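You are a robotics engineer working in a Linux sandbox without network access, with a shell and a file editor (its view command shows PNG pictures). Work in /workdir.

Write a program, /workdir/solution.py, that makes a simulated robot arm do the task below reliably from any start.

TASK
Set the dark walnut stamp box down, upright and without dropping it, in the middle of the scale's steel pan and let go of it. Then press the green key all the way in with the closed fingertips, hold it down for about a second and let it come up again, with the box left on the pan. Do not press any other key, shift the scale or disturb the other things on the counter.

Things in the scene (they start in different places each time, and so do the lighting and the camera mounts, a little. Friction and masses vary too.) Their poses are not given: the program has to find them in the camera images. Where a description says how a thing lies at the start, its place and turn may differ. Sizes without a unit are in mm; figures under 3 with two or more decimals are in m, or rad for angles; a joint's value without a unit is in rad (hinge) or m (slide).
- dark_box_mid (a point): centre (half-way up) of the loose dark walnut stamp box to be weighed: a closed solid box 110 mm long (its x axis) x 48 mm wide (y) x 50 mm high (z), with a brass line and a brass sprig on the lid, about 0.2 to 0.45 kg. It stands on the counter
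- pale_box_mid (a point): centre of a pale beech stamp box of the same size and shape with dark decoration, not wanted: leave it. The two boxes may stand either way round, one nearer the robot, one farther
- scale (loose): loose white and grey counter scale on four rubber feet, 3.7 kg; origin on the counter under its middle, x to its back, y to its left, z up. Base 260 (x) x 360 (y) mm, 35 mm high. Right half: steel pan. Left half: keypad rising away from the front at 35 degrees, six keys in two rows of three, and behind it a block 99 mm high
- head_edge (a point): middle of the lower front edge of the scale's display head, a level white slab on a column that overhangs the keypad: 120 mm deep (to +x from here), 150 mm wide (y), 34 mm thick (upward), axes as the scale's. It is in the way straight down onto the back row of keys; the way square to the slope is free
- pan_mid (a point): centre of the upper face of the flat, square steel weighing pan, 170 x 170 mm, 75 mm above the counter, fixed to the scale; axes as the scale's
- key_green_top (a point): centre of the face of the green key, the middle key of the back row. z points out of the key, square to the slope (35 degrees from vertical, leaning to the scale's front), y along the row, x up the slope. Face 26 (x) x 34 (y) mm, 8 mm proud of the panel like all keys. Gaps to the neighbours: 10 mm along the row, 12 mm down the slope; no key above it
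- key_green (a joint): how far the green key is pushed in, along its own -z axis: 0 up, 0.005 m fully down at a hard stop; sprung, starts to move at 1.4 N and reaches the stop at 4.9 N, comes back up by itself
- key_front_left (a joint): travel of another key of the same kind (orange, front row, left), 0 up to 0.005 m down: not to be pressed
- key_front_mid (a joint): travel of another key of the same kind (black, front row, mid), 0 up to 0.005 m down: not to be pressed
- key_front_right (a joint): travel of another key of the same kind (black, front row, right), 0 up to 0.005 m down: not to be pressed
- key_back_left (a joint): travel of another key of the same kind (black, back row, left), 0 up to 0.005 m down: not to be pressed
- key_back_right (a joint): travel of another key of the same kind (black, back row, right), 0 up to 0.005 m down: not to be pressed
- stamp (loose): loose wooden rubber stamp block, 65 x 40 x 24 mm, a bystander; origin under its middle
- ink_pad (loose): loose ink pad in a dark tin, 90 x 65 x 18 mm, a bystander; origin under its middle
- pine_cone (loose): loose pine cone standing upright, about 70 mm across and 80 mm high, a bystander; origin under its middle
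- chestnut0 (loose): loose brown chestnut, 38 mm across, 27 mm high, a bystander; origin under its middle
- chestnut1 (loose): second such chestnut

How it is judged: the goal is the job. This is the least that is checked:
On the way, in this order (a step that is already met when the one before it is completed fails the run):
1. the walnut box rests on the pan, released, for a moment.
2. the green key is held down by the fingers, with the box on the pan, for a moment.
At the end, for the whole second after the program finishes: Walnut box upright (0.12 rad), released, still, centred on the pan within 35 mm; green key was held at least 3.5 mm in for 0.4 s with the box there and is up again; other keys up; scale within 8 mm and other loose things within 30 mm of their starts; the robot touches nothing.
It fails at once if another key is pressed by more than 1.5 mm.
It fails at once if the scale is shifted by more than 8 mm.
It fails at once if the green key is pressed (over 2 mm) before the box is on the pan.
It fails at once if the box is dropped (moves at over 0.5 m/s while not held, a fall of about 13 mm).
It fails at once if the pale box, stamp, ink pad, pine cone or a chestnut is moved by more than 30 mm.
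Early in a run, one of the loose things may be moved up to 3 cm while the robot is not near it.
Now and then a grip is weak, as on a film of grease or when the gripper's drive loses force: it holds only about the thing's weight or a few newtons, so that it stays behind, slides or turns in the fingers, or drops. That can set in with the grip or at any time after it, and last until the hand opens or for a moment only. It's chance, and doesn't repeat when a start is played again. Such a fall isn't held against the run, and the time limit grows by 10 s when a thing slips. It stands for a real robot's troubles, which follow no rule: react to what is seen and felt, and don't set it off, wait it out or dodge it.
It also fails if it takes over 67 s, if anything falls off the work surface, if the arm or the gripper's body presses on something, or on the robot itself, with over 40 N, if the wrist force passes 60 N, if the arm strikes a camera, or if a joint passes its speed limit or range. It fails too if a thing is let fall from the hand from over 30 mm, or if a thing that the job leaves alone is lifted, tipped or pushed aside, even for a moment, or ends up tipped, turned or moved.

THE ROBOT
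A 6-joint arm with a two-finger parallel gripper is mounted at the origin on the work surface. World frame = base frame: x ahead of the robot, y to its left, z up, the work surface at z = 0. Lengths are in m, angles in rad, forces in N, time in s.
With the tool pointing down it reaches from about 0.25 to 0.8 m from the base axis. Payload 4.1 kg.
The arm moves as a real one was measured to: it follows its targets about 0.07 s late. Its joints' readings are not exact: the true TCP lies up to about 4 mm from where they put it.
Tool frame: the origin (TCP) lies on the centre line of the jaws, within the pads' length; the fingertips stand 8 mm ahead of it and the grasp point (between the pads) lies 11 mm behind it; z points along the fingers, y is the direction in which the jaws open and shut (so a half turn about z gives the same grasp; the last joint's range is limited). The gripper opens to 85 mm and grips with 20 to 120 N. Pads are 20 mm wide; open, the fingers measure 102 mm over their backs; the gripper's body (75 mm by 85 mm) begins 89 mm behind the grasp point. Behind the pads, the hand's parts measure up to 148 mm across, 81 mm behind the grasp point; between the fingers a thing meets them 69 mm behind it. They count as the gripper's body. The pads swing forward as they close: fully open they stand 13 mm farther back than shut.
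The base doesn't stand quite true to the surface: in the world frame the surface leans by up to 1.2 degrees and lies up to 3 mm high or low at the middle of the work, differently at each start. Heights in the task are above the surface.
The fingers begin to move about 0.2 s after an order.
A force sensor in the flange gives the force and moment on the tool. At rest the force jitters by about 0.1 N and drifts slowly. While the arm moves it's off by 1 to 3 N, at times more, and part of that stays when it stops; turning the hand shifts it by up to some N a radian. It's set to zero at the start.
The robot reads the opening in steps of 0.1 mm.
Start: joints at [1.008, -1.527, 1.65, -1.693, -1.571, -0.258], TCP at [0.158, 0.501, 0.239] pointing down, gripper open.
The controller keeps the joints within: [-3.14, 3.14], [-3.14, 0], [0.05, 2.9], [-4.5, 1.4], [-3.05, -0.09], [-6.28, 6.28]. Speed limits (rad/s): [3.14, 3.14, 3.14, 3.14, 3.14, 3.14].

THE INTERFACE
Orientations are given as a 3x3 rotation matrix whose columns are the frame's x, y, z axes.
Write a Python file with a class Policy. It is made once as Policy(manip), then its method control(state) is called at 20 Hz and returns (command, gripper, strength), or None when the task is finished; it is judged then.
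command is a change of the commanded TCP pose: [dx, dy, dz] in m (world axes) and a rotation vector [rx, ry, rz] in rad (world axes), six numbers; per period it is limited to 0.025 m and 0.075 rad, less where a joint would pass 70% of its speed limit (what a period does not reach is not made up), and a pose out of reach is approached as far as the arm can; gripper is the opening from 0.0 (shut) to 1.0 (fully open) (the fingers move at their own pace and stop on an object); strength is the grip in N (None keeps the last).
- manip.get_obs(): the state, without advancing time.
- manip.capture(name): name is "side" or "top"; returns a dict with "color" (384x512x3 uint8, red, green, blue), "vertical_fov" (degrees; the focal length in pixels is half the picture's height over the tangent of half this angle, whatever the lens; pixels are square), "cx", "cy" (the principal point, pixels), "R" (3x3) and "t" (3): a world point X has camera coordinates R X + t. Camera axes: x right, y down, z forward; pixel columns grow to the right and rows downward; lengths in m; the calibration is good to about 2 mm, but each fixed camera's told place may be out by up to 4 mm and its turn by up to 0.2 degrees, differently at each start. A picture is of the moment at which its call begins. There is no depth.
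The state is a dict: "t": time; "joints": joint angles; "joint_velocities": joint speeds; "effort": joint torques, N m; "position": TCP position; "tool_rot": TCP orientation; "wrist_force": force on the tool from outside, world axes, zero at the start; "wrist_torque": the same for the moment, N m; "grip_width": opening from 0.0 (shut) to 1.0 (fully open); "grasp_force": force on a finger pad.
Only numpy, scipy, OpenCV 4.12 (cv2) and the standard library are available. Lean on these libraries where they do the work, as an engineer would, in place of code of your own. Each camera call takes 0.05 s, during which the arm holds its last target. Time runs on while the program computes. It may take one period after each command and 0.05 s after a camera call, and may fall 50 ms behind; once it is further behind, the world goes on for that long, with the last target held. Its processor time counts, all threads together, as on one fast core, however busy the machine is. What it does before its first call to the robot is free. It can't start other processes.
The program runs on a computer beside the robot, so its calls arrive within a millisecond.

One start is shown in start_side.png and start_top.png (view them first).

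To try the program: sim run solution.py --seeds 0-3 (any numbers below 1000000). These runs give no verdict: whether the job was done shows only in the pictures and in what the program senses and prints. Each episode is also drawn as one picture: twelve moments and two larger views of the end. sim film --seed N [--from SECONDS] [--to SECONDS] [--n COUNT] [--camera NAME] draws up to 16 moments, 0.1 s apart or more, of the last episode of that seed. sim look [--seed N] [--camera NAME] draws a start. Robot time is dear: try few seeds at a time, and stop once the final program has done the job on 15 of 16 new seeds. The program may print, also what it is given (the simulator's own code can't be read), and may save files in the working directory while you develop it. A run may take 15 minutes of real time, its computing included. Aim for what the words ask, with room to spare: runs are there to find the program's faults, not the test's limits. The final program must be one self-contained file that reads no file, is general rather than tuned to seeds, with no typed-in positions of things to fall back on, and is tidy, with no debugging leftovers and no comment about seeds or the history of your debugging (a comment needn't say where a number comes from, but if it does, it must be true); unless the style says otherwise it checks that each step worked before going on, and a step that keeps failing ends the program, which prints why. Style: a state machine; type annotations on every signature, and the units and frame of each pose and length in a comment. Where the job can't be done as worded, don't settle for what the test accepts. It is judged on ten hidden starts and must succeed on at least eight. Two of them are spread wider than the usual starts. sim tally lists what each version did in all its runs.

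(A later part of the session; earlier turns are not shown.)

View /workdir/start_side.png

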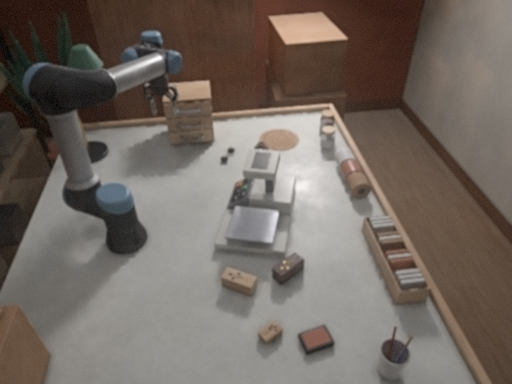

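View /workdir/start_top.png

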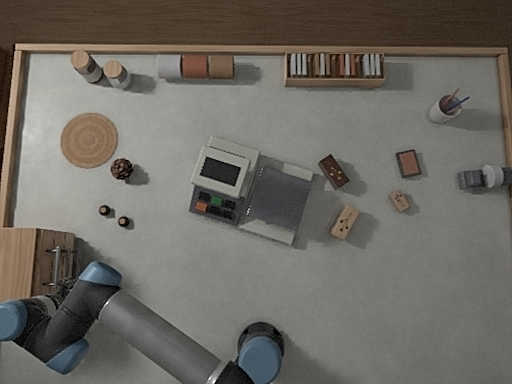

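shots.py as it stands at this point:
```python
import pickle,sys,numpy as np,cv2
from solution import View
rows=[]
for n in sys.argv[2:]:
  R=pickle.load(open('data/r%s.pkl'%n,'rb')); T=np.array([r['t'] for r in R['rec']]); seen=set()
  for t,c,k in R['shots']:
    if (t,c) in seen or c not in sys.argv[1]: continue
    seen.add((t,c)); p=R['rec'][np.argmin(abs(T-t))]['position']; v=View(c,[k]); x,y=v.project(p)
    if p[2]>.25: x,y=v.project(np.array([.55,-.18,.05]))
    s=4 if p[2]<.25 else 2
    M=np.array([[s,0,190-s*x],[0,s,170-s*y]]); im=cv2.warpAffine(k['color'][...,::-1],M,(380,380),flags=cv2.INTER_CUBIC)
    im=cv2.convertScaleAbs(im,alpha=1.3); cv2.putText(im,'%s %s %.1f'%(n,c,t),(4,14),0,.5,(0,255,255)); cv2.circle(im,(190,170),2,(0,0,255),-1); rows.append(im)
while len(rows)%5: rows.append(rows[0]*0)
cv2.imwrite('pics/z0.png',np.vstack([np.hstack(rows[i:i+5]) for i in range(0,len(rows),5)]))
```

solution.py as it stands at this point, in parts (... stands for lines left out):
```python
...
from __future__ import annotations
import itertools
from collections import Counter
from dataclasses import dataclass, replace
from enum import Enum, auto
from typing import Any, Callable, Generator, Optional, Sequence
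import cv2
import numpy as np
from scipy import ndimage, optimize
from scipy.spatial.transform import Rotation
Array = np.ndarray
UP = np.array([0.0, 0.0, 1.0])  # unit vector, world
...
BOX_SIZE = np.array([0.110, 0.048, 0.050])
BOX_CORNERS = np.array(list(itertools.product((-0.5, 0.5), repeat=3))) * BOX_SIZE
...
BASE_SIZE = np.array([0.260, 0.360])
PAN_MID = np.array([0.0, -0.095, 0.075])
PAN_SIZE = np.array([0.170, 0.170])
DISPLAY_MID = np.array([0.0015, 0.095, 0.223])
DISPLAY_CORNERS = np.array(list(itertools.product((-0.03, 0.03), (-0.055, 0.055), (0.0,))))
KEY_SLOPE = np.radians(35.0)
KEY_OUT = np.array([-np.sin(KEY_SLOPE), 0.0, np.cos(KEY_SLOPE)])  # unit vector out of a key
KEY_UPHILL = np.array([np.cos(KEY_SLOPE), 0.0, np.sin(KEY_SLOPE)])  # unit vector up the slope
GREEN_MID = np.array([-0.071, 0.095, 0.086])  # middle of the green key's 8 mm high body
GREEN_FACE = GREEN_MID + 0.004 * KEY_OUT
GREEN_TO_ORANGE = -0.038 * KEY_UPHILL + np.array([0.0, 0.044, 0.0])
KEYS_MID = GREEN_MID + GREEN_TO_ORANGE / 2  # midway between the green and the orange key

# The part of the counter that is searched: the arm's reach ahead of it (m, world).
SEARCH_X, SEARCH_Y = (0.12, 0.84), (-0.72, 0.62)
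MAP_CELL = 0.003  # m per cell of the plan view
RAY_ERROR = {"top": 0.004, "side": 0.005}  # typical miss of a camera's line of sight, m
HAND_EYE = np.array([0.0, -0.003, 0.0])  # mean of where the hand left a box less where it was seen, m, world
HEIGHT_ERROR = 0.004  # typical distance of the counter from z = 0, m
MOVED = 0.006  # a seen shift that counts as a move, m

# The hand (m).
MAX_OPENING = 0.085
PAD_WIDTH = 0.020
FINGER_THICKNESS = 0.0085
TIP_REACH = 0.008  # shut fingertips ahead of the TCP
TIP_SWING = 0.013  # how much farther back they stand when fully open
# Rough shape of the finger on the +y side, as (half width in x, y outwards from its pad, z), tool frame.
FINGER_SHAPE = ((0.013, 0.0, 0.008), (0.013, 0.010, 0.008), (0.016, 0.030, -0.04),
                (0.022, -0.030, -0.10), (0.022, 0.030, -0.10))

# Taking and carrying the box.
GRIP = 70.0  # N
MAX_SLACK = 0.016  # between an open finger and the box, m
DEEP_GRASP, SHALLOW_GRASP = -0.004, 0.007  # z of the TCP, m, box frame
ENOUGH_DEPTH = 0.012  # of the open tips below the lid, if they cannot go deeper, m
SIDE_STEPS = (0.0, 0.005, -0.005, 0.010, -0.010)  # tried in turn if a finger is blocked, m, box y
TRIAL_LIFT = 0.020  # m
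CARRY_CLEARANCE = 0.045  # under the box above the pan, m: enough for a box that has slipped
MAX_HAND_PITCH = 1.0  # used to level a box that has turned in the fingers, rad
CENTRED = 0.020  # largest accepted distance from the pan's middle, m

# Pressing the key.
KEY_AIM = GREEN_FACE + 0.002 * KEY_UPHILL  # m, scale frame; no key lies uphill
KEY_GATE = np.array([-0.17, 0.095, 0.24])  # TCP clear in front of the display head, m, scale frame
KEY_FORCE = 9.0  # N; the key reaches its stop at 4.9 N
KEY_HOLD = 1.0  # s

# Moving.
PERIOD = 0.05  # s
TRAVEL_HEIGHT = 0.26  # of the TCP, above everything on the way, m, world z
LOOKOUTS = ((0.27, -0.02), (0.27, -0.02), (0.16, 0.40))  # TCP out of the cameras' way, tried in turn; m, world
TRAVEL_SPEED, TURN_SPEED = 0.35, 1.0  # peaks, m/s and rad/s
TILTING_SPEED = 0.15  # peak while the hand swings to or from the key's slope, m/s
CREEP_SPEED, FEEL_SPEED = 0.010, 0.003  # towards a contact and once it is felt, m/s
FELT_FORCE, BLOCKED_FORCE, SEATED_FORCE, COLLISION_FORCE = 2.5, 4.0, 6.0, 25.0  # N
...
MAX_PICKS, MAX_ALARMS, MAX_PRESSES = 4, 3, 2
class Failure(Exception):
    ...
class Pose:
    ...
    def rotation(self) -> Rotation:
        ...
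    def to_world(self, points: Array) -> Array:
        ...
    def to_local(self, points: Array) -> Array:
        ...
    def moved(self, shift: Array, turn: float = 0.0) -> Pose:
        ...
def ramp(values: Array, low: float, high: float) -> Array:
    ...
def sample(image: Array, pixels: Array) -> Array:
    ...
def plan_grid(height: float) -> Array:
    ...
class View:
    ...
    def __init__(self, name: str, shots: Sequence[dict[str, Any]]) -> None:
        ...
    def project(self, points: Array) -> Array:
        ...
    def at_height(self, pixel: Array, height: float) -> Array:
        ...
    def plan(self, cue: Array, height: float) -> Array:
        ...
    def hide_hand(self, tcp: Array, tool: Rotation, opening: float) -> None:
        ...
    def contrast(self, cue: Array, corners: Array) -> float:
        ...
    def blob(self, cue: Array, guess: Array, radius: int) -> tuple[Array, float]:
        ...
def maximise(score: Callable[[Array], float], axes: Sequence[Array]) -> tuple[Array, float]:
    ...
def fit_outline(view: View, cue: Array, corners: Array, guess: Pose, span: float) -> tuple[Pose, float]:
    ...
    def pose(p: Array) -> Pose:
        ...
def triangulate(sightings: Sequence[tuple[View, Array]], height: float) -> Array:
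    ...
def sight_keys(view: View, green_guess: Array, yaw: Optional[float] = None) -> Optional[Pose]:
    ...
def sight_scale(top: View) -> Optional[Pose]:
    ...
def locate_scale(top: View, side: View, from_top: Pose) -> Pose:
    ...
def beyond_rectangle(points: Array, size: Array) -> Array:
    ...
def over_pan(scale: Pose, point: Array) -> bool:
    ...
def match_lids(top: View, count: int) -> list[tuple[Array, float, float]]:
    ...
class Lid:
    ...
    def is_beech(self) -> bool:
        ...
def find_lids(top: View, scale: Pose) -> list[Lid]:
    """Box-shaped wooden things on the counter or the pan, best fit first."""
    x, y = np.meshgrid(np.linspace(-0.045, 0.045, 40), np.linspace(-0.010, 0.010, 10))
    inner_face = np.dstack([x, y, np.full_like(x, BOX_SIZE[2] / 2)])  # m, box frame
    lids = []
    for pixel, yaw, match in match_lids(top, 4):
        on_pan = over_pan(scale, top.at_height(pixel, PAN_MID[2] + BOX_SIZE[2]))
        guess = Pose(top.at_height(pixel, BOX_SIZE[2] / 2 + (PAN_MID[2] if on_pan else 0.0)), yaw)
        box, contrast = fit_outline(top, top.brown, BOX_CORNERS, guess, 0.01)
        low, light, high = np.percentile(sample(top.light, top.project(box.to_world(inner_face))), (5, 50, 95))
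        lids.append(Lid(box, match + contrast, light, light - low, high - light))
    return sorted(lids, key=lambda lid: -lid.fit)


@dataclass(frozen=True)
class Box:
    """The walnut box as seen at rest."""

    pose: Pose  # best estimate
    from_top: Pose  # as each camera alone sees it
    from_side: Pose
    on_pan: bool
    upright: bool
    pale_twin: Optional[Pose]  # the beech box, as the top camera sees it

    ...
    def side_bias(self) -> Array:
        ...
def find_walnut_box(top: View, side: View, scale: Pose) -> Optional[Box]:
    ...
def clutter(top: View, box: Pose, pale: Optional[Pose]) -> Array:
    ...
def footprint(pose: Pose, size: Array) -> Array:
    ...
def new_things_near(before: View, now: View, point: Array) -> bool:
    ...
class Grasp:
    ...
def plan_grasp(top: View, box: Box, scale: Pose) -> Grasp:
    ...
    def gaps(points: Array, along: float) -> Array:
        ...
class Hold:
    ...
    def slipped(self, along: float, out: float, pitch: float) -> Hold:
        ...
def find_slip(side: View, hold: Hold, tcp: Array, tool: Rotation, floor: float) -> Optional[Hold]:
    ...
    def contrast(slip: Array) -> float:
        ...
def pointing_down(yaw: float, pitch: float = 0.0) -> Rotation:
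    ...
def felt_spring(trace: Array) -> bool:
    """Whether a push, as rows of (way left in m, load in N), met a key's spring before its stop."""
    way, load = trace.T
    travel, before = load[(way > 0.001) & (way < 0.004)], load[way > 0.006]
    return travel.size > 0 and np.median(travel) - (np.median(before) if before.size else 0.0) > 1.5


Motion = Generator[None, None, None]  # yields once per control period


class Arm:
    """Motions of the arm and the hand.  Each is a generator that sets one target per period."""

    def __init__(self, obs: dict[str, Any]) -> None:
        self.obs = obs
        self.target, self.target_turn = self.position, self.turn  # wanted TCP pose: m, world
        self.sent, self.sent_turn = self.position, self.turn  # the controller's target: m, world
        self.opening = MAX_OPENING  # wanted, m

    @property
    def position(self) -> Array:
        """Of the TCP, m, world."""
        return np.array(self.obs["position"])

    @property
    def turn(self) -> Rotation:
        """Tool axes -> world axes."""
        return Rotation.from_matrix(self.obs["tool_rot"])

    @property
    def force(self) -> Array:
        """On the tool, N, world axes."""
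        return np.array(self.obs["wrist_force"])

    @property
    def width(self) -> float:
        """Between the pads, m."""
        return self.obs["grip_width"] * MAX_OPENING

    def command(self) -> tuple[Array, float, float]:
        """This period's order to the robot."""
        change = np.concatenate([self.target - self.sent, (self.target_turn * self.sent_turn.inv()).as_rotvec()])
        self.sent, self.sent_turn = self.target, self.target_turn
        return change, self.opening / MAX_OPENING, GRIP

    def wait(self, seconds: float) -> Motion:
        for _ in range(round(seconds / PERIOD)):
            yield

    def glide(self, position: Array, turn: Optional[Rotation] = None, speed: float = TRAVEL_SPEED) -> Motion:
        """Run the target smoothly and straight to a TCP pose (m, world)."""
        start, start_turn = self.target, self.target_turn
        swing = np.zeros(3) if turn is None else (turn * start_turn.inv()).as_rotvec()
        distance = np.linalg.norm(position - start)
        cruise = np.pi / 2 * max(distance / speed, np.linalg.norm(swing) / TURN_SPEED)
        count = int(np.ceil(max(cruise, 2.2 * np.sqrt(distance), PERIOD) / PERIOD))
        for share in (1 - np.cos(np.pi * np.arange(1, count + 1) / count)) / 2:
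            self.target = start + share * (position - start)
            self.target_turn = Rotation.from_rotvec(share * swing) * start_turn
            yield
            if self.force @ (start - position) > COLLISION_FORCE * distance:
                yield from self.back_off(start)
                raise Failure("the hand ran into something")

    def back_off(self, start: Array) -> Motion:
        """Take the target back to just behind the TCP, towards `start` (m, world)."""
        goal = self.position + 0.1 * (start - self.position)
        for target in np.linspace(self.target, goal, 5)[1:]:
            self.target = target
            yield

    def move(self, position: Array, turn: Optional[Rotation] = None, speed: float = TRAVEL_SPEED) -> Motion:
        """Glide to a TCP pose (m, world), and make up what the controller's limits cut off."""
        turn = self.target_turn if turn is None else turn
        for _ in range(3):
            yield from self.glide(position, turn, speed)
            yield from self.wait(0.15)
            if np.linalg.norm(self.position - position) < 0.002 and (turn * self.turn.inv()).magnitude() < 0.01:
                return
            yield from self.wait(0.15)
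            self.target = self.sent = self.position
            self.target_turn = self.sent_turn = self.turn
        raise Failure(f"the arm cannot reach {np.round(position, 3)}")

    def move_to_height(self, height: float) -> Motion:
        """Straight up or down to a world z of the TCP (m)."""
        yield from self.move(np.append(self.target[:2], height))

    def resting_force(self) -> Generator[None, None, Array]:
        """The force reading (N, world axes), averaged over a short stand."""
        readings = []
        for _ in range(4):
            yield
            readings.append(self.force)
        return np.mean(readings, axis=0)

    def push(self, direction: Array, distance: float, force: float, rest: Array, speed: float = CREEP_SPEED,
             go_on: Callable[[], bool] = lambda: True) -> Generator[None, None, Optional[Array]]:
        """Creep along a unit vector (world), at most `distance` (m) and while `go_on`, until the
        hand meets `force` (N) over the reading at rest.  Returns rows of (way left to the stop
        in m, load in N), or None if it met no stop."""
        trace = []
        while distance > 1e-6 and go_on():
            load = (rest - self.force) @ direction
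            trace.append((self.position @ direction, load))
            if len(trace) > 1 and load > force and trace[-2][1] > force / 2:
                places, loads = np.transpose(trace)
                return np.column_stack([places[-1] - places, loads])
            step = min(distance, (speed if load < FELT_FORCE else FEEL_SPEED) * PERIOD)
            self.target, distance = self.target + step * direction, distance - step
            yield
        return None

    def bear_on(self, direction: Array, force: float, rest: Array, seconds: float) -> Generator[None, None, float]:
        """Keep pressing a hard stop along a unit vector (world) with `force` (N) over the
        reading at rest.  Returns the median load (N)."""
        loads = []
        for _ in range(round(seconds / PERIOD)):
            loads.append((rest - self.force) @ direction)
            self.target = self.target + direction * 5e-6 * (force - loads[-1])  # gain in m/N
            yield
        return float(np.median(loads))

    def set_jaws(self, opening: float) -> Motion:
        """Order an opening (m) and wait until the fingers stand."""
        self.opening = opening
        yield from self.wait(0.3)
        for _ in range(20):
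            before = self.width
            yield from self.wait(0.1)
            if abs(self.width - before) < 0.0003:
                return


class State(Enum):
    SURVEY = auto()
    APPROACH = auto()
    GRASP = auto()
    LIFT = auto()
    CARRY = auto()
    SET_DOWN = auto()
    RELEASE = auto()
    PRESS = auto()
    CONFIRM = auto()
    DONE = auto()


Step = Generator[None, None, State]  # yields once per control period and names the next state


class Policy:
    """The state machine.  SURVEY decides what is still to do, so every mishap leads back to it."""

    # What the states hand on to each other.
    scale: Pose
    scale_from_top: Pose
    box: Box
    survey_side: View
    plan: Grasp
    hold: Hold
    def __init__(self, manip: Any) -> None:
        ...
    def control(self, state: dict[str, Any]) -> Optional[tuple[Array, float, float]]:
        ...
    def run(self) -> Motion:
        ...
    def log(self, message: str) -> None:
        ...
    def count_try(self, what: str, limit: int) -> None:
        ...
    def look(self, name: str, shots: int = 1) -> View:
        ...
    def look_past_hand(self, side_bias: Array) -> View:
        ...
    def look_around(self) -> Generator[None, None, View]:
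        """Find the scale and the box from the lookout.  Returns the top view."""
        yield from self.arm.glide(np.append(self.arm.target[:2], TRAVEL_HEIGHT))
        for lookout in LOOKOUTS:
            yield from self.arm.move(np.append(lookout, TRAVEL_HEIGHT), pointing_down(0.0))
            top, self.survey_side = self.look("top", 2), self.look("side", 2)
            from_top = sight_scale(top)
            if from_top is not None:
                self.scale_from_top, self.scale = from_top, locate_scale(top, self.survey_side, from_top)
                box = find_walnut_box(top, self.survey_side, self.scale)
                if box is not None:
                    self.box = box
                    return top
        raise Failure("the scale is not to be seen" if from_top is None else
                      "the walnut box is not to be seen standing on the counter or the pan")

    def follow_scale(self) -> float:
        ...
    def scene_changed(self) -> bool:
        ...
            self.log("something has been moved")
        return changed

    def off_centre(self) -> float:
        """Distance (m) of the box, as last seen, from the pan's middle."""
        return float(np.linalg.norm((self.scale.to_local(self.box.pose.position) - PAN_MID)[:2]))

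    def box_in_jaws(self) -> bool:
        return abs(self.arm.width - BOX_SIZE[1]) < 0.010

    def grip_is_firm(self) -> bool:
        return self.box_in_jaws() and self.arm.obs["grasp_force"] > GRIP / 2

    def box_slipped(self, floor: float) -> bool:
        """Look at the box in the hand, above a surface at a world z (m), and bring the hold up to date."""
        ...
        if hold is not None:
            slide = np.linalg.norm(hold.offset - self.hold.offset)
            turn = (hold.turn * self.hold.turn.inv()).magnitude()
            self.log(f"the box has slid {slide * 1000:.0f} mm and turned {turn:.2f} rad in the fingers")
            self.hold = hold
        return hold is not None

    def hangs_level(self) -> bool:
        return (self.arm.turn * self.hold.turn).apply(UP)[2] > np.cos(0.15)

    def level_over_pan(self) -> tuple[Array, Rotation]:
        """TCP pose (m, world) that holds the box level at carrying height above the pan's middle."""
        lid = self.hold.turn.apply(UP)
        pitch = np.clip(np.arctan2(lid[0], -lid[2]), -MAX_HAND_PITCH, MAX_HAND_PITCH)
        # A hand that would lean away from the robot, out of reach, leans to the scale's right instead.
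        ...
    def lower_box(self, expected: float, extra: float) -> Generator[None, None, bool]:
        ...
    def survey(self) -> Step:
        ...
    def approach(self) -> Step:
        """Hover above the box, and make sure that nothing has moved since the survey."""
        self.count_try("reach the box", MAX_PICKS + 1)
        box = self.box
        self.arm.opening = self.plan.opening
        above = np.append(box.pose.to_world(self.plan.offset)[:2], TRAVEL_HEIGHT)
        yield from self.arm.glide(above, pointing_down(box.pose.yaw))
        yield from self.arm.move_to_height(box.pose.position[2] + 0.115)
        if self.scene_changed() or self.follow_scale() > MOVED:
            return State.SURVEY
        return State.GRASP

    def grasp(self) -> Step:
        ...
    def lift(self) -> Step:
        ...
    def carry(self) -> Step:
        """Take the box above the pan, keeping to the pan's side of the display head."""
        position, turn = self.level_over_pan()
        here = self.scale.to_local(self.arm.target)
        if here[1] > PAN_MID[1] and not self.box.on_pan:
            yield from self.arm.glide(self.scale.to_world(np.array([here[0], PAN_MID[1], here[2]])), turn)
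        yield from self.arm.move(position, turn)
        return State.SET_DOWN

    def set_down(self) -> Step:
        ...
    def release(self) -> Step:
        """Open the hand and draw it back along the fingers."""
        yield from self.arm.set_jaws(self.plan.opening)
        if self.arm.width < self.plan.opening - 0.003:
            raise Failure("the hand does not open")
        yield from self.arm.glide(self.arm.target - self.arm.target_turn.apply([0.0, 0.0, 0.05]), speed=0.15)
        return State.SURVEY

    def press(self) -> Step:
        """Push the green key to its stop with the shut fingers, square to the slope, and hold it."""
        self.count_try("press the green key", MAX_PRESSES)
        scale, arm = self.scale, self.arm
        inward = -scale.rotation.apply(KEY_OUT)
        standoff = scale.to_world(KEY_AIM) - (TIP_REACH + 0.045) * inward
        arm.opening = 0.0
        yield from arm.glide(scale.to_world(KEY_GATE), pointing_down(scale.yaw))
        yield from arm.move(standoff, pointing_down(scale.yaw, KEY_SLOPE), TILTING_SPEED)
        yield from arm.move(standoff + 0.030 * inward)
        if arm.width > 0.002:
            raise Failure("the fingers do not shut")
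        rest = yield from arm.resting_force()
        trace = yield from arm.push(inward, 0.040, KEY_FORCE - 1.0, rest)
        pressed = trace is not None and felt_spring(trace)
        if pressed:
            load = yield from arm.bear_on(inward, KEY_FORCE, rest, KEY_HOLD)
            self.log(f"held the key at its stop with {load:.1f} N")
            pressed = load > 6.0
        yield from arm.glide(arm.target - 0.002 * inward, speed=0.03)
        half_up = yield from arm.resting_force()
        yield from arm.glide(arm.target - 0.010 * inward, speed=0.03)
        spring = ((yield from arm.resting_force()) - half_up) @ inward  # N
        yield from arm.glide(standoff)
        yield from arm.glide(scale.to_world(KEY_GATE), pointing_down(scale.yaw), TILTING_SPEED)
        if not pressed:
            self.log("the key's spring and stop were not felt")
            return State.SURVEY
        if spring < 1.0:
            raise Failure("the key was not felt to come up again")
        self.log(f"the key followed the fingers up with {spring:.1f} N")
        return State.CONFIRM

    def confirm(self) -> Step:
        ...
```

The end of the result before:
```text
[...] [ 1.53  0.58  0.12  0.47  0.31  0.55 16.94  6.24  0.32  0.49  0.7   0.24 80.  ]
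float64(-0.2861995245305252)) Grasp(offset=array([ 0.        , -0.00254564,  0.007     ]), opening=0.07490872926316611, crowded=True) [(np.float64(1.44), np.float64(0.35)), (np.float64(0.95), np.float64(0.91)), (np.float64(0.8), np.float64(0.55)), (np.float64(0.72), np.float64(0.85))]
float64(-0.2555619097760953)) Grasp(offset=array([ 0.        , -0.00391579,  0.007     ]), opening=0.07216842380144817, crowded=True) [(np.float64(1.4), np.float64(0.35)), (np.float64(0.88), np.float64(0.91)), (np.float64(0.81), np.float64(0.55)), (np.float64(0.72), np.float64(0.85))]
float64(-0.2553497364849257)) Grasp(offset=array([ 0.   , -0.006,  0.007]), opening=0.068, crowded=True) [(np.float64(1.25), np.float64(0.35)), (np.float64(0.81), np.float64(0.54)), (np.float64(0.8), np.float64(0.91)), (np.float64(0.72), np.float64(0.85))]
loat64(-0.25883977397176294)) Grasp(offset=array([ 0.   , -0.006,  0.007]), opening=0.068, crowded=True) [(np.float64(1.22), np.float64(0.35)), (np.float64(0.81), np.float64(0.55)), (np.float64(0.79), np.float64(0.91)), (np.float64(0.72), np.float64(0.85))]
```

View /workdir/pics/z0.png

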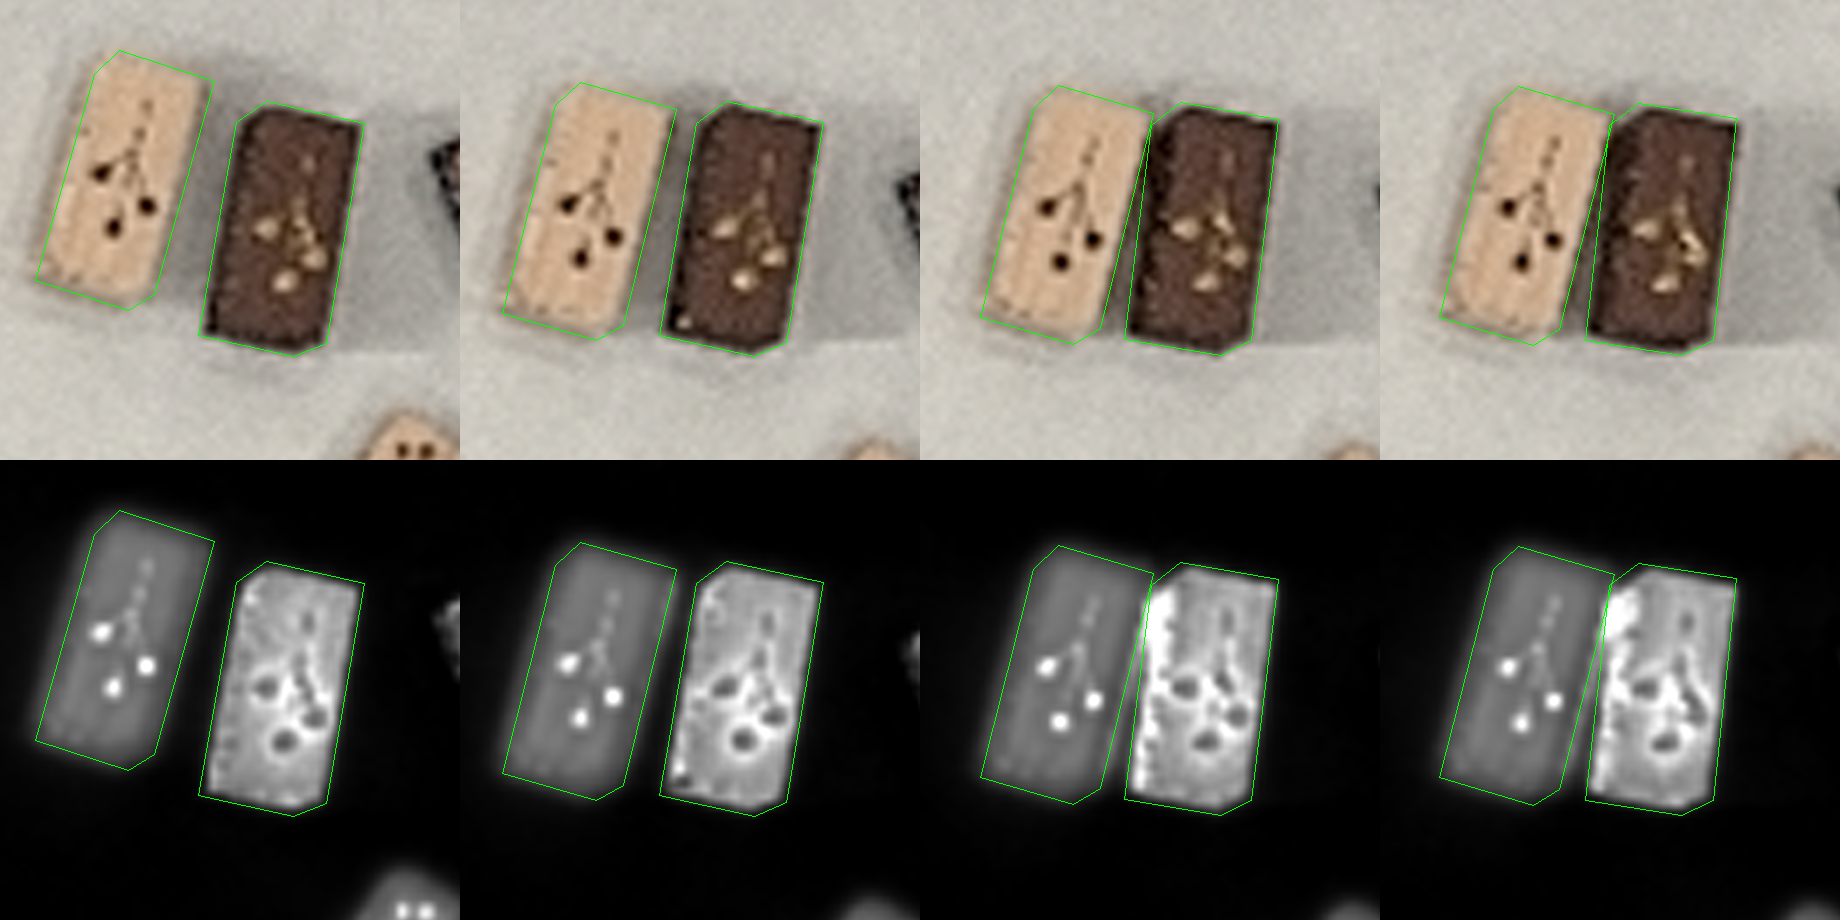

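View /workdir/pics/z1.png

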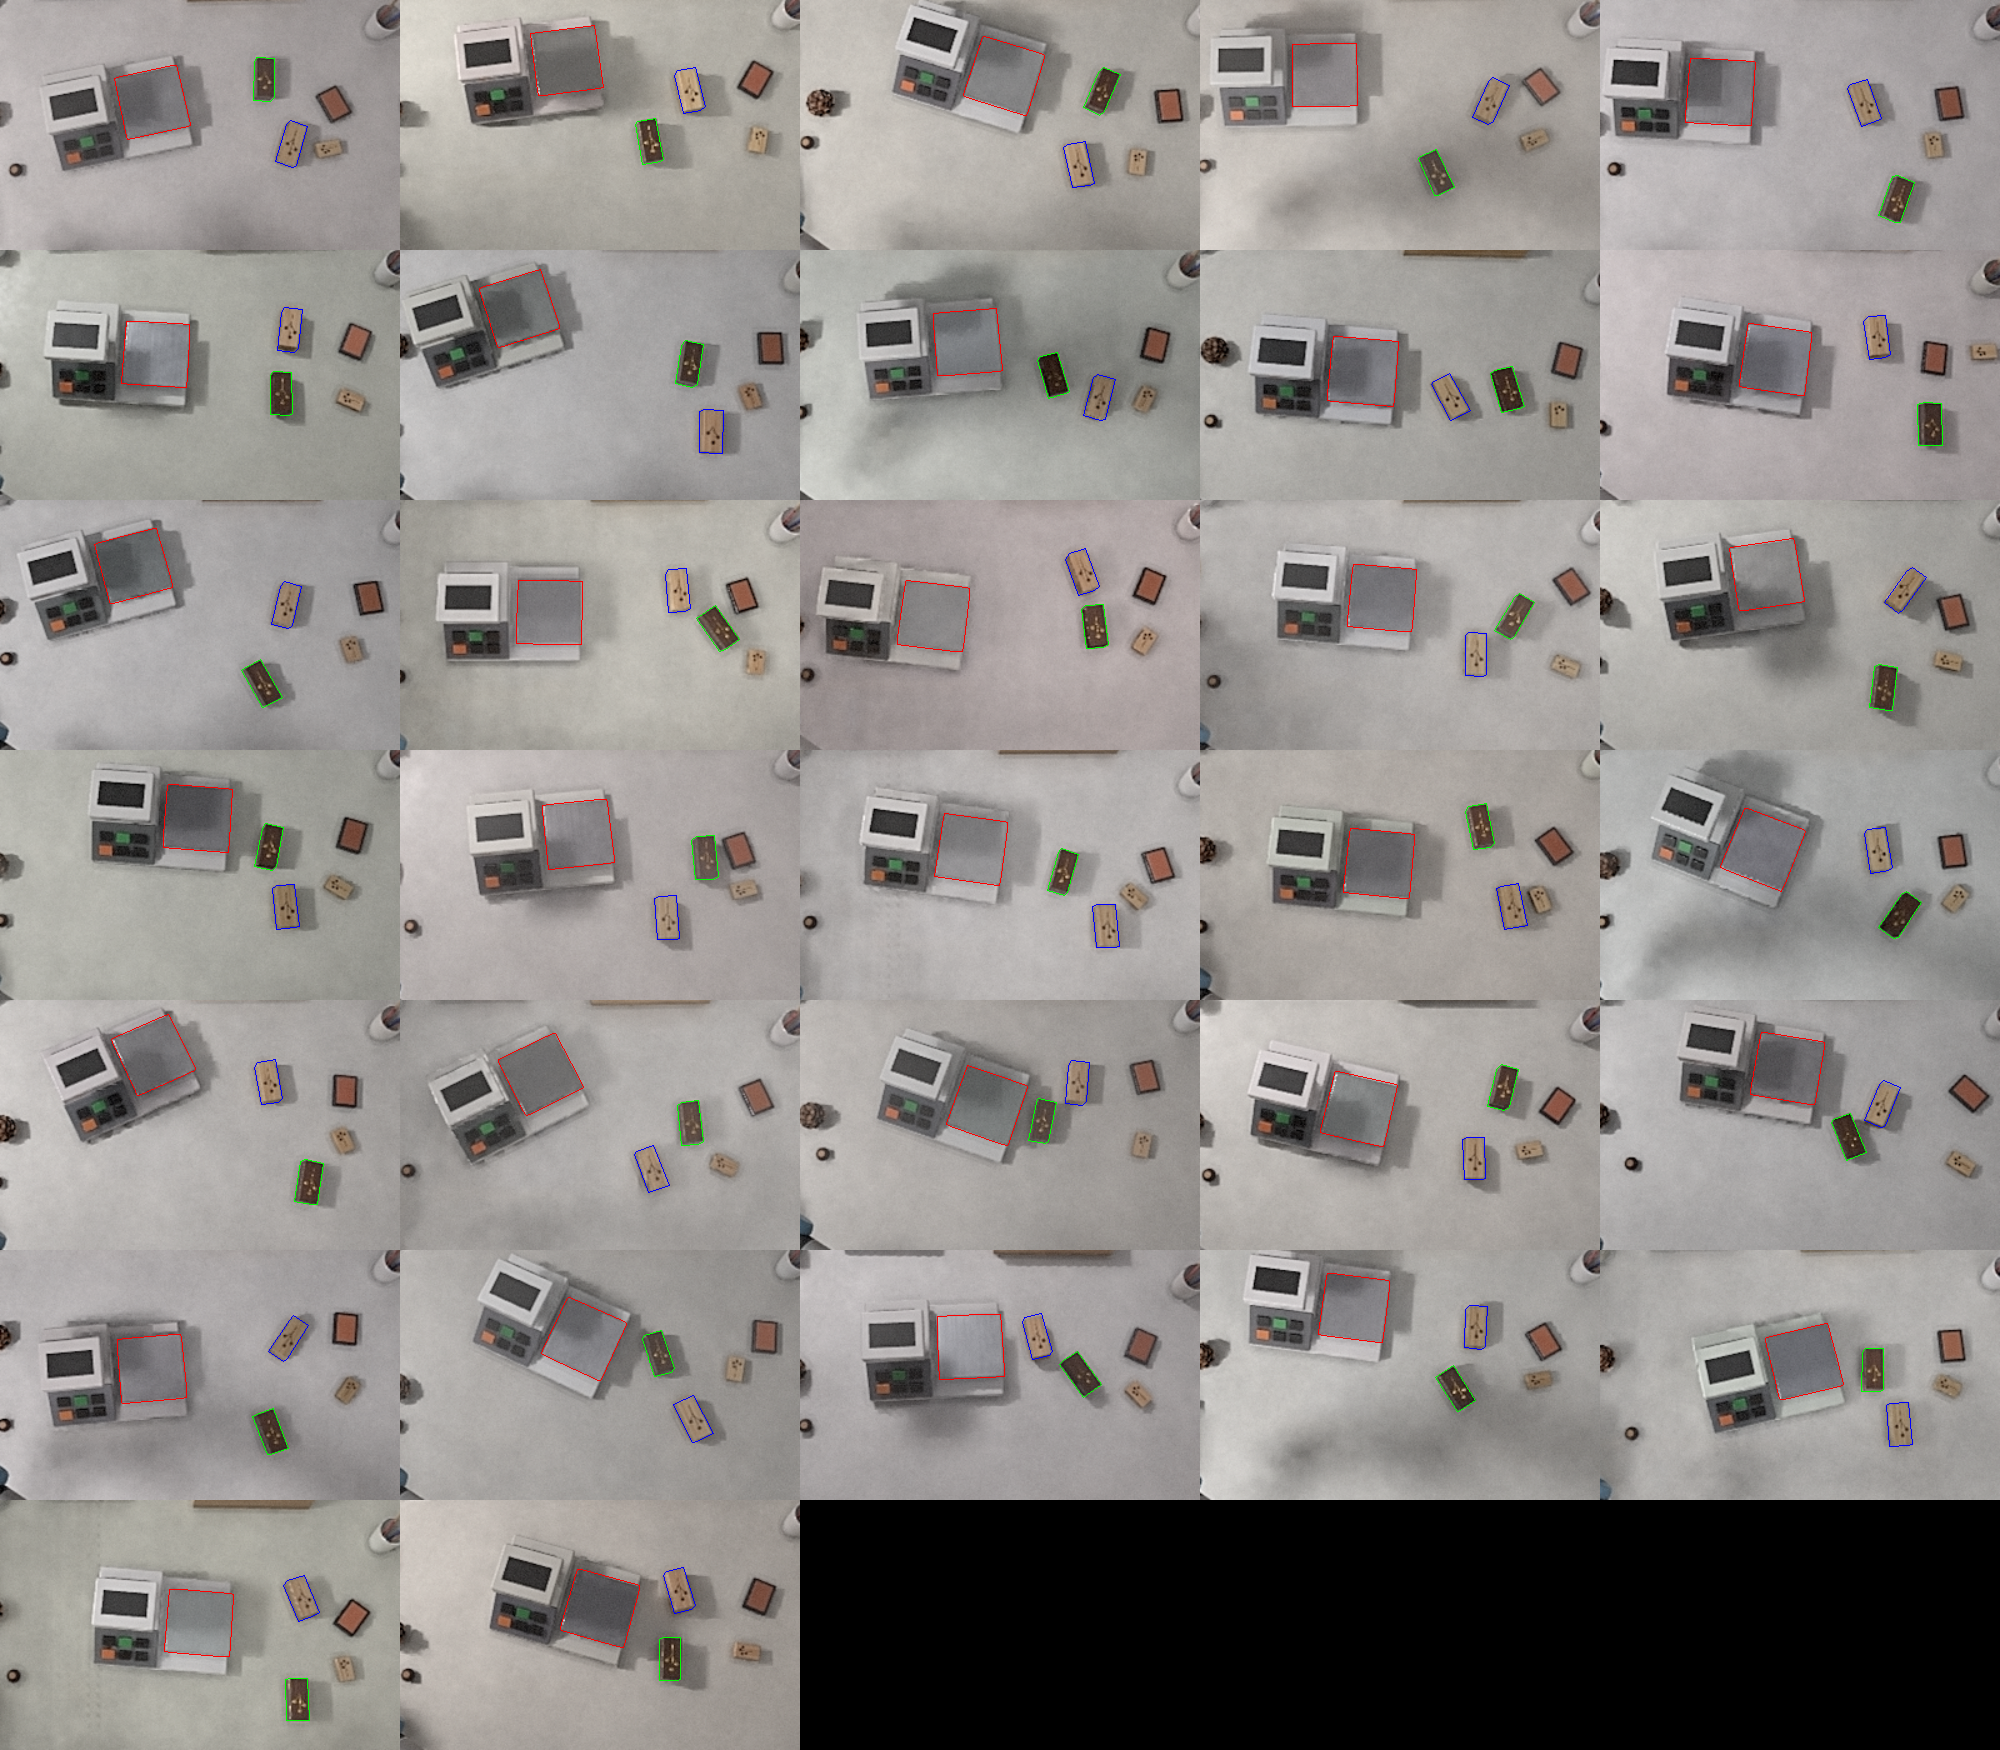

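```bash
cd /workdir; python3 - <<'E'
s=open('solution.py').read()
def rep(a,b):
    global s
    assert s.count(a)==1,(a,s.count(a)); s=s.replace(a,b)
rep("GRIP = 70.0  # N\n","GRIP = 70.0  # N\nHOVER = 0.115  # z of the TCP for a last look at the whole box, m, box frame\n")
rep("box.pose.position[2] + 0.115","box.pose.position[2] + HOVER")
rep("CENTRED = ","RETREAT = 0.05  # after letting go, m, along tool -z\nCENTRED = ")
rep("apply([0.0, 0.0, 0.05])","apply([0.0, 0.0, RETREAT])")
rep("KEY_FORCE = ","KEY_STANDOFF, KEY_NEAR = 0.045, 0.015  # fingertips off the key's face, m, along KEY_OUT\nKEY_STROKE = 0.040  # longest push from KEY_NEAR, m\nKEY_FORCE = ")
rep("(TIP_REACH + 0.045) * inward","(TIP_REACH + KEY_STANDOFF) * inward  # TCP, m, world")
rep("standoff + 0.030 * inward","standoff + (KEY_STANDOFF - KEY_NEAR) * inward")
rep("arm.push(inward, 0.040,","arm.push(inward, KEY_STROKE,")
rep("inward = -scale.rotation.apply(KEY_OUT)","inward = -scale.rotation.apply(KEY_OUT)  # unit vector, world")
rep("0.002 * inward, speed=0.03)","0.002 * inward, speed=0.03)  # m: the key part-way up")
rep("0.010 * inward, speed=0.03)","0.010 * inward, speed=0.03)  # m: clear of the key")
rep("[:2], TRAVEL_HEIGHT)\n        yield from self.arm.glide(above","[:2], TRAVEL_HEIGHT)  # TCP, m, world\n        yield from self.arm.glide(above")
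rep("here = self.scale.to_local(self.arm.target)","here = self.scale.to_local(self.arm.target)  # TCP, m, scale frame")
rep("    def box_in_jaws(self) -> bool:\n",'    def box_in_jaws(self) -> bool:\n        """Whether the opening is within 0.01 m of the box\'s width."""\n')
rep("    def hangs_level(self) -> bool:\n",'    def hangs_level(self) -> bool:\n        """Whether the box in the hand leans by less than 0.15 rad."""\n')
rep("    # What the states hand on to each other.\n","    # What the states hand on to each other; poses in m and rad, world.\n")
rep("    pose: Pose  # best estimate\n","    pose: Pose  # best estimate; like the other poses in m and rad, world\n")
rep("    box: Pose\n    fit","    box: Pose  # m and rad, world\n    fit")
rep("mean of where the hand left a box less where it was seen, m, world","where the hand leaves a box less where it is seen, m, world")
open('solution.py','w').write(s)
import ast
for n in ast.walk(ast.parse(s)):
    if isinstance(n,ast.FunctionDef):
        assert n.returns is not None and all(a.annotation or a.arg=='self' for a in n.args.args),n.name
E
awk 'length>120' solution.py; wc -l solution.py; sim run solution.py --seeds 2000-2007 | grep -vE ' s  [A-Z_]+$|printed|drawn'
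```

```text
918 solution.py
seed 2000: ran (39.92 s, 0.62 s of it while the program computed)
  peaks (forces smoothed over 0.04 s; joint_speed as a share of its limit): {'wrist_N': 14.91, 'joint_speed': 0.45}
      5.8 s  something has been moved
     25.5 s  the box stands 1 mm from the pan's middle
     33.6 s  held the key at its stop with 10.6 N
     36.5 s  the key followed the fingers up with 4.1 N
     38.3 s  done: the box is on the pan and the green key has been pressed
seed 2001: ran (41.56 s, 0.61 s of it while the program computed)
  peaks (forces smoothed over 0.04 s; joint_speed as a share of its limit): {'wrist_N': 13.03, 'joint_speed': 0.42}
      6.2 s  something has been moved
     27.4 s  the box stands 4 mm from the pan's middle
     35.4 s  held the key at its stop with 9.6 N
     38.4 s  the key followed the fingers up with 4.1 N
     39.9 s  done: the box is on the pan and the green key has been pressed
seed 2002: ran (42.58 s, 0.63 s of it while the program computed)
  peaks (forces smoothed over 0.04 s; joint_speed as a share of its limit): {'wrist_N': 12.01, 'joint_speed': 0.42}
      6.2 s  something has been moved
     27.1 s  the box stands 4 mm from the pan's middle
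     35.7 s  held the key at its stop with 9.6 N
     38.6 s  the key followed the fingers up with 4.0 N
     40.9 s  done: the box is on the pan and the green key has been pressed
seed 2003: ran (36.72 s, 0.47 s of it while the program computed)
  peaks (forces smoothed over 0.04 s; joint_speed as a share of its limit): {'wrist_N': 14.76, 'joint_speed': 0.45}
     21.6 s  the box stands 3 mm from the pan's middle
     30.1 s  held the key at its stop with 9.9 N
     33.0 s  the key followed the fingers up with 3.8 N
     35.1 s  done: the box is on the pan and the green key has been pressed
seed 2004: ran (40.95 s, 0.6 s of it while the program computed)
  peaks (forces smoothed over 0.04 s; joint_speed as a share of its limit): {'wrist_N': 14.76, 'joint_speed': 0.45}
      5.9 s  something has been moved
     26.3 s  the box stands 1 mm from the pan's middle
     34.4 s  held the key at its stop with 11.0 N
     37.3 s  the key followed the fingers up with 3.6 N
     39.3 s  done: the box is on the pan and the green key has been pressed
seed 2005: ran (39.11 s, 0.61 s of it while the program computed)
  peaks (forces smoothed over 0.04 s; joint_speed as a share of its limit): {'wrist_N': 19.55, 'joint_speed': 0.45}
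      5.6 s  something has been moved
     25.0 s  the box stands 6 mm from the pan's middle
     32.8 s  held the key at its stop with 9.9 N
     35.7 s  the key followed the fingers up with 4.1 N
     37.5 s  done: the box is on the pan and the green key has been pressed
seed 2006: ran (40.53 s, 0.62 s of it while the program computed)
  peaks (forces smoothed over 0.04 s; joint_speed as a share of its limit): {'wrist_N': 12.58, 'joint_speed': 0.46}
      5.8 s  something has been moved
     26.2 s  the box stands 5 mm from the pan's middle
     34.1 s  held the key at its stop with 9.9 N
     37.0 s  the key followed the fingers up with 3.7 N
     38.9 s  done: the box is on the pan and the green key has been pressed
seed 2007: ran (39.82 s, 0.62 s of it while the program computed)
  peaks (forces smoothed over 0.04 s; joint_speed as a share of its limit): {'wrist_N': 14.48, 'joint_speed': 0.45}
      6.1 s  something has been moved
     26.3 s  the box stands 1 mm from the pan's middle
     33.7 s  held the key at its stop with 10.5 N
     36.6 s  the key followed the fingers up with 4.4 N
     38.2 s  done: the box is on the pan and the green key has been pressed
8 run
```

```bash
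cd /workdir; sim run solution.py --seeds 2008-2015 | grep -vE ' s  [A-Z_]+$|printed|drawn'; sim tally; python3 - <<'E'
import cv2,glob,numpy as np
T=[]
for s in range(2000,2016):
    im=cv2.imread(sorted(glob.glob('pics/film_*_%d.png'%s))[-1]); h=im.shape[0]
    t=np.hstack([im[h-390:h-140,90:520],im[h-330:h-80,840:1060]]); t=cv2.convertScaleAbs(t,alpha=1.25); cv2.putText(t,str(s),(4,240),0,.6,(0,0,255),2); T.append(t)
T+=[T[0]*0]*2
cv2.imwrite('pics/z0.png',np.vstack([np.hstack(T[i:i+3]) for i in range(0,18,3)]))
E
```

View /workdir/pics/z0.png

```text
seed 2008: ran (55.7 s, 0.85 s of it while the program computed)
  peaks (forces smoothed over 0.04 s; joint_speed as a share of its limit): {'wrist_N': 15.56, 'joint_speed': 0.45}
      6.3 s  something has been moved
     13.7 s  something has been moved
     21.2 s  something has been moved
     41.4 s  the box stands 4 mm from the pan's middle
     49.5 s  held the key at its stop with 11.0 N
     52.5 s  the key followed the fingers up with 3.3 N
     54.1 s  done: the box is on the pan and the green key has been pressed
seed 2009: ran (38.86 s, 0.61 s of it while the program computed)
  peaks (forces smoothed over 0.04 s; joint_speed as a share of its limit): {'wrist_N': 14.75, 'joint_speed': 0.45}
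      5.8 s  something has been moved
     25.1 s  the box stands 5 mm from the pan's middle
     32.8 s  held the key at its stop with 10.7 N
     35.7 s  the key followed the fingers up with 4.3 N
     37.2 s  done: the box is on the pan and the green key has been pressed
seed 2010: ran (42.22 s, 0.57 s of it while the program computed)
  peaks (forces smoothed over 0.04 s; joint_speed as a share of its limit): {'wrist_N': 17.49, 'joint_speed': 0.44}
      5.9 s  something has been moved
     26.8 s  the box stands 6 mm from the pan's middle
     35.5 s  held the key at its stop with 10.6 N
     38.5 s  the key followed the fingers up with 4.5 N
     40.6 s  done: the box is on the pan and the green key has been pressed
seed 2011: ran (41.12 s, 0.62 s of it while the program computed)
  peaks (forces smoothed over 0.04 s; joint_speed as a share of its limit): {'wrist_N': 12.83, 'joint_speed': 0.42}
      5.9 s  something has been moved
     25.9 s  the box stands 4 mm from the pan's middle
     34.5 s  held the key at its stop with 10.2 N
     37.5 s  the key followed the fingers up with 4.2 N
     39.5 s  done: the box is on the pan and the green key has been pressed
seed 2012: ran (40.12 s, 0.62 s of it while the program computed)
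  peaks (forces smoothed over 0.04 s; joint_speed as a share of its limit): {'wrist_N': 13.48, 'joint_speed': 0.46}
      6.1 s  something has been moved
     26.1 s  the box stands 5 mm from the pan's middle
     34.1 s  held the key at its stop with 10.0 N
     37.1 s  the key followed the fingers up with 4.1 N
     38.5 s  done: the box is on the pan and the green key has been pressed
seed 2013: ran (40.66 s, 0.56 s of it while the program computed)
  peaks (forces smoothed over 0.04 s; joint_speed as a share of its limit): {'wrist_N': 13.37, 'joint_speed': 0.45}
      6.1 s  something has been moved
     26.4 s  the box stands 3 mm from the pan's middle
     34.4 s  held the key at its stop with 10.4 N
     37.3 s  the key followed the fingers up with 4.4 N
     39.0 s  done: the box is on the pan and the green key has been pressed
seed 2014: ran (38.69 s, 0.59 s of it while the program computed)
  peaks (forces smoothed over 0.04 s; joint_speed as a share of its limit): {'wrist_N': 15.68, 'joint_speed': 0.45}
      5.5 s  something has been moved
     24.5 s  the box stands 1 mm from the pan's middle
     32.4 s  held the key at its stop with 10.5 N
     35.3 s  the key followed the fingers up with 4.1 N
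     37.1 s  done: the box is on the pan and the green key has been pressed
seed 2015: ran (39.27 s, 0.67 s of it while the program computed)
  peaks (forces smoothed over 0.04 s; joint_speed as a share of its limit): {'wrist_N': 14.25, 'joint_speed': 0.42}
      5.6 s  something has been moved
     25.2 s  the box stands 1 mm from the pan's middle
     33.1 s  held the key at its stop with 10.2 N
     36.1 s  the key followed the fingers up with 4.1 N
     37.6 s  done: the box is on the pan and the green key has been pressed
8 run
versions 1-4: 54 runs
version 5, dev.py: 8 runs, on seeds 2-7,10,14; peak wrist force 15 N, highest fall 0 mm, largest shift of a thing to be left alone 0 mm
version 6, devf.py: 6 runs, on seeds 20-25; peak wrist force 61 N, highest fall 91 mm, largest shift of a thing to be left alone 3 mm
version 7, devf.py: 1 runs, on seeds 25; peak wrist force 22 N, highest fall 17 mm, largest shift of a thing to be left alone 0 mm
version 8, devg.py: 2 runs, on seeds 26-27; peak wrist force 15 N, highest fall 1 mm, largest shift of a thing to be left alone 0 mm
version 9, devg.py: 2 runs, on seeds 28-29; peak wrist force 13 N, highest fall 0 mm, largest shift of a thing to be left alone 0 mm
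version 10, devg.py: 2 runs, on seeds 30-31; peak wrist force 13 N, highest fall 0 mm, largest shift of a thing to be left alone 0 mm
version 11, devh.py: 1 runs, on seeds 31; peak wrist force 12 N, highest fall 1 mm, largest shift of a thing to be left alone 0 mm
version 12, solution.py: 8 runs, on seeds 1000-1007; peak wrist force 19 N, highest fall 0 mm, largest shift of a thing to be left alone 0 mm
version 13, dev.py: 2 runs, on seeds 1006-1007; peak wrist force 13 N, highest fall 0 mm, largest shift of a thing to be left alone 0 mm
version 14, dev.py: 1 runs, on seeds 8; peak wrist force 14 N, highest fall 0 mm, largest shift of a thing to be left alone 0 mm
version 15, dev.py: 1 runs, on seeds 8; peak wrist force 10 N, highest fall 0 mm, largest shift of a thing to be left alone 2 mm
version 16, solution.py as it stands: 16 runs, on seeds 2000-2015; peak wrist force 20 N, highest fall 0 mm, largest shift of a thing to be left alone 0 mm
```

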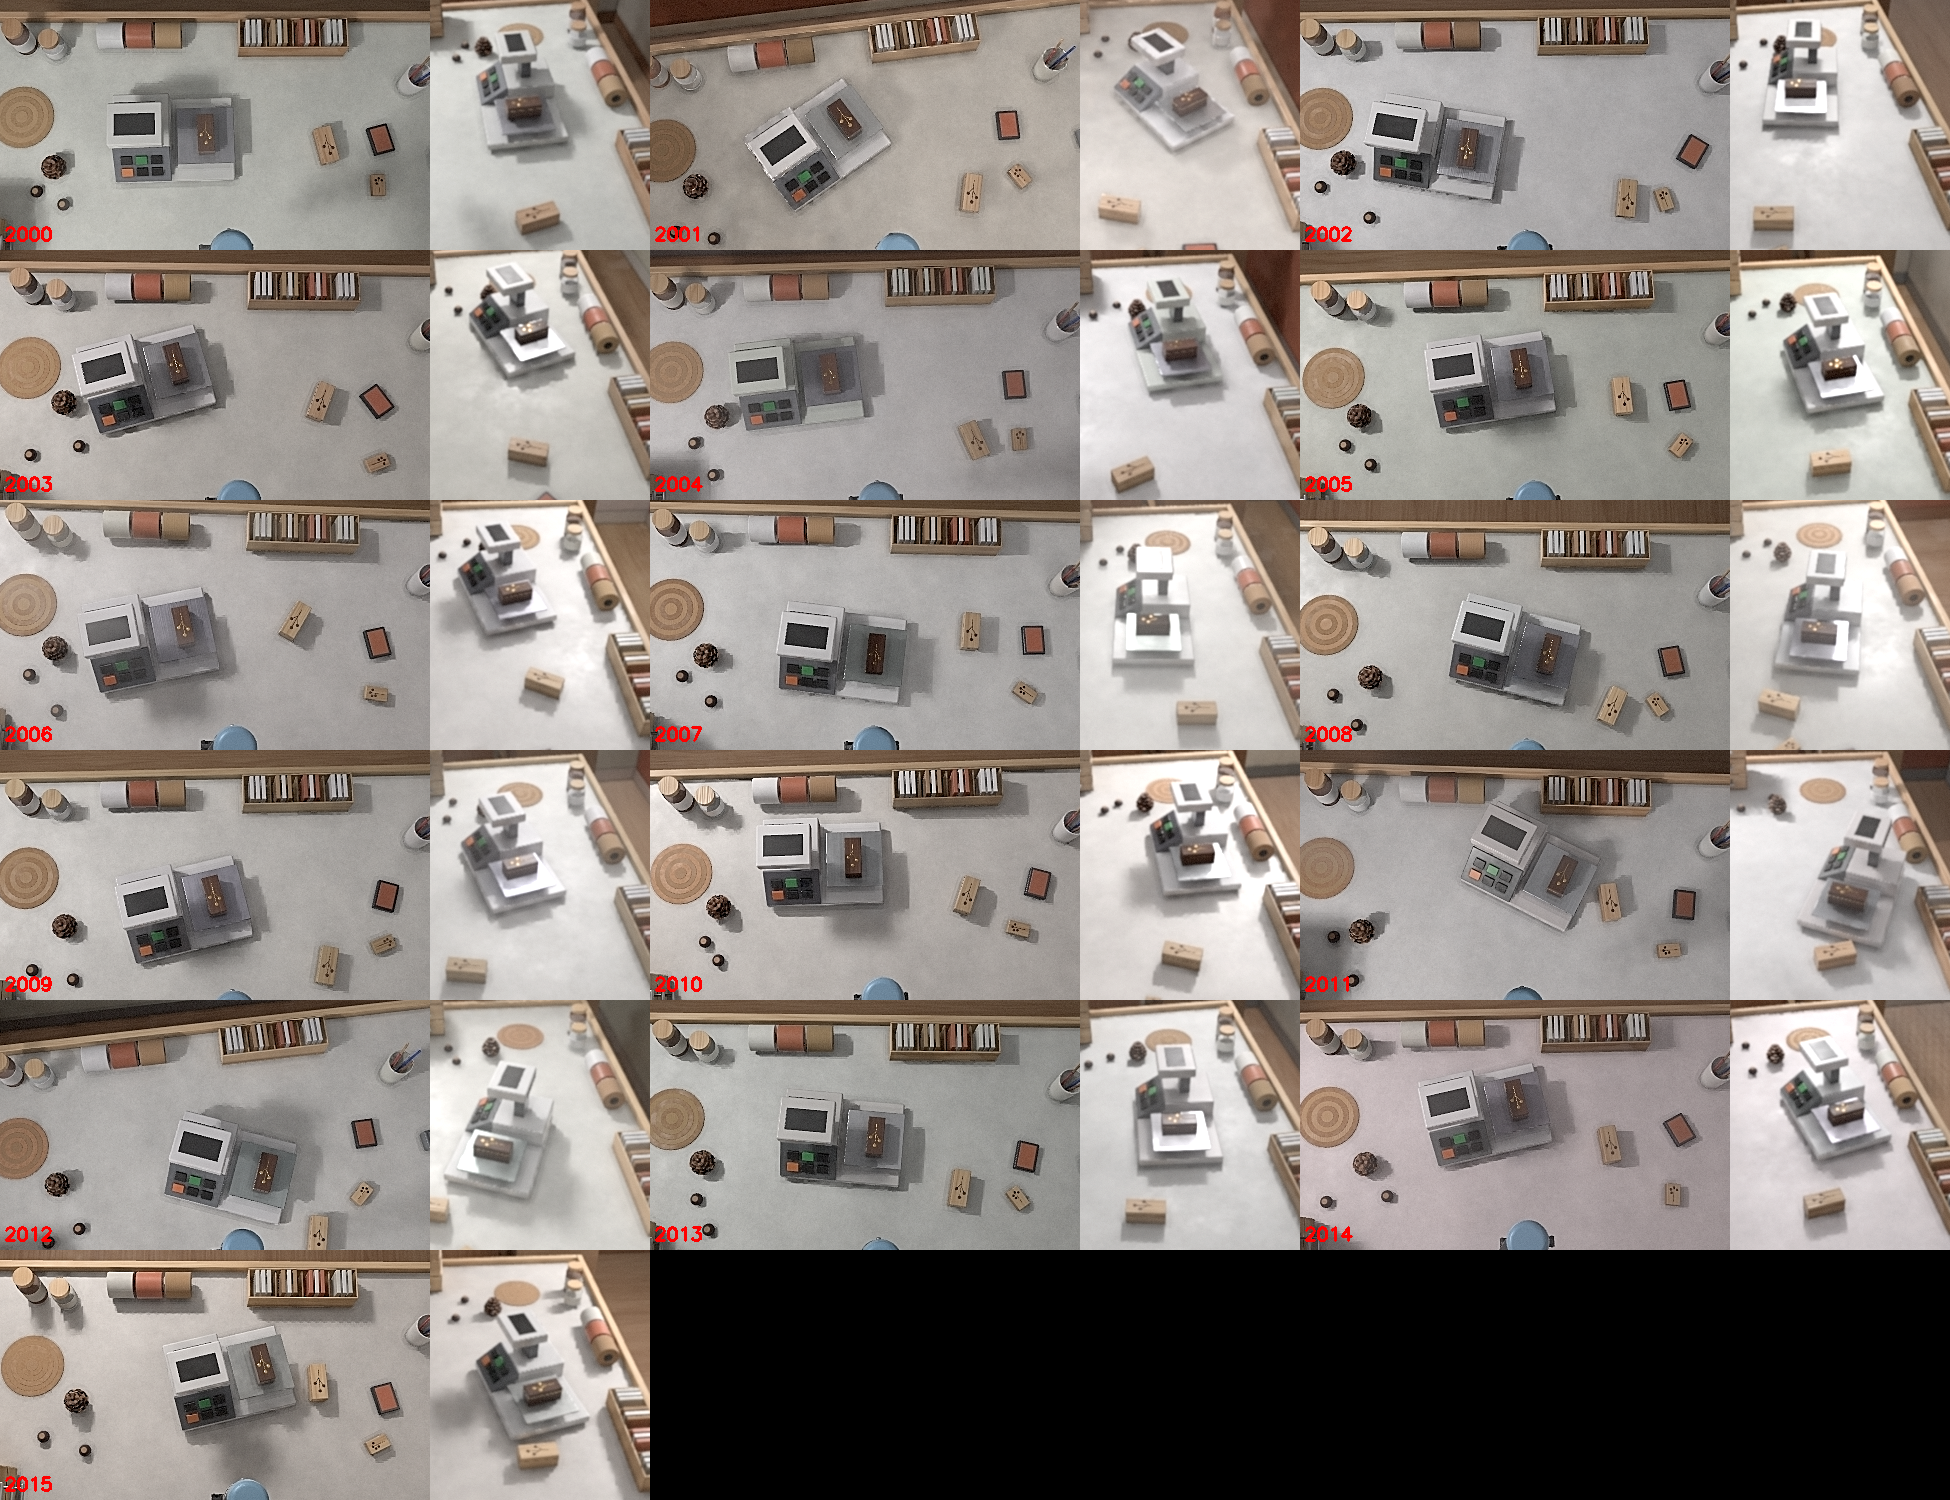

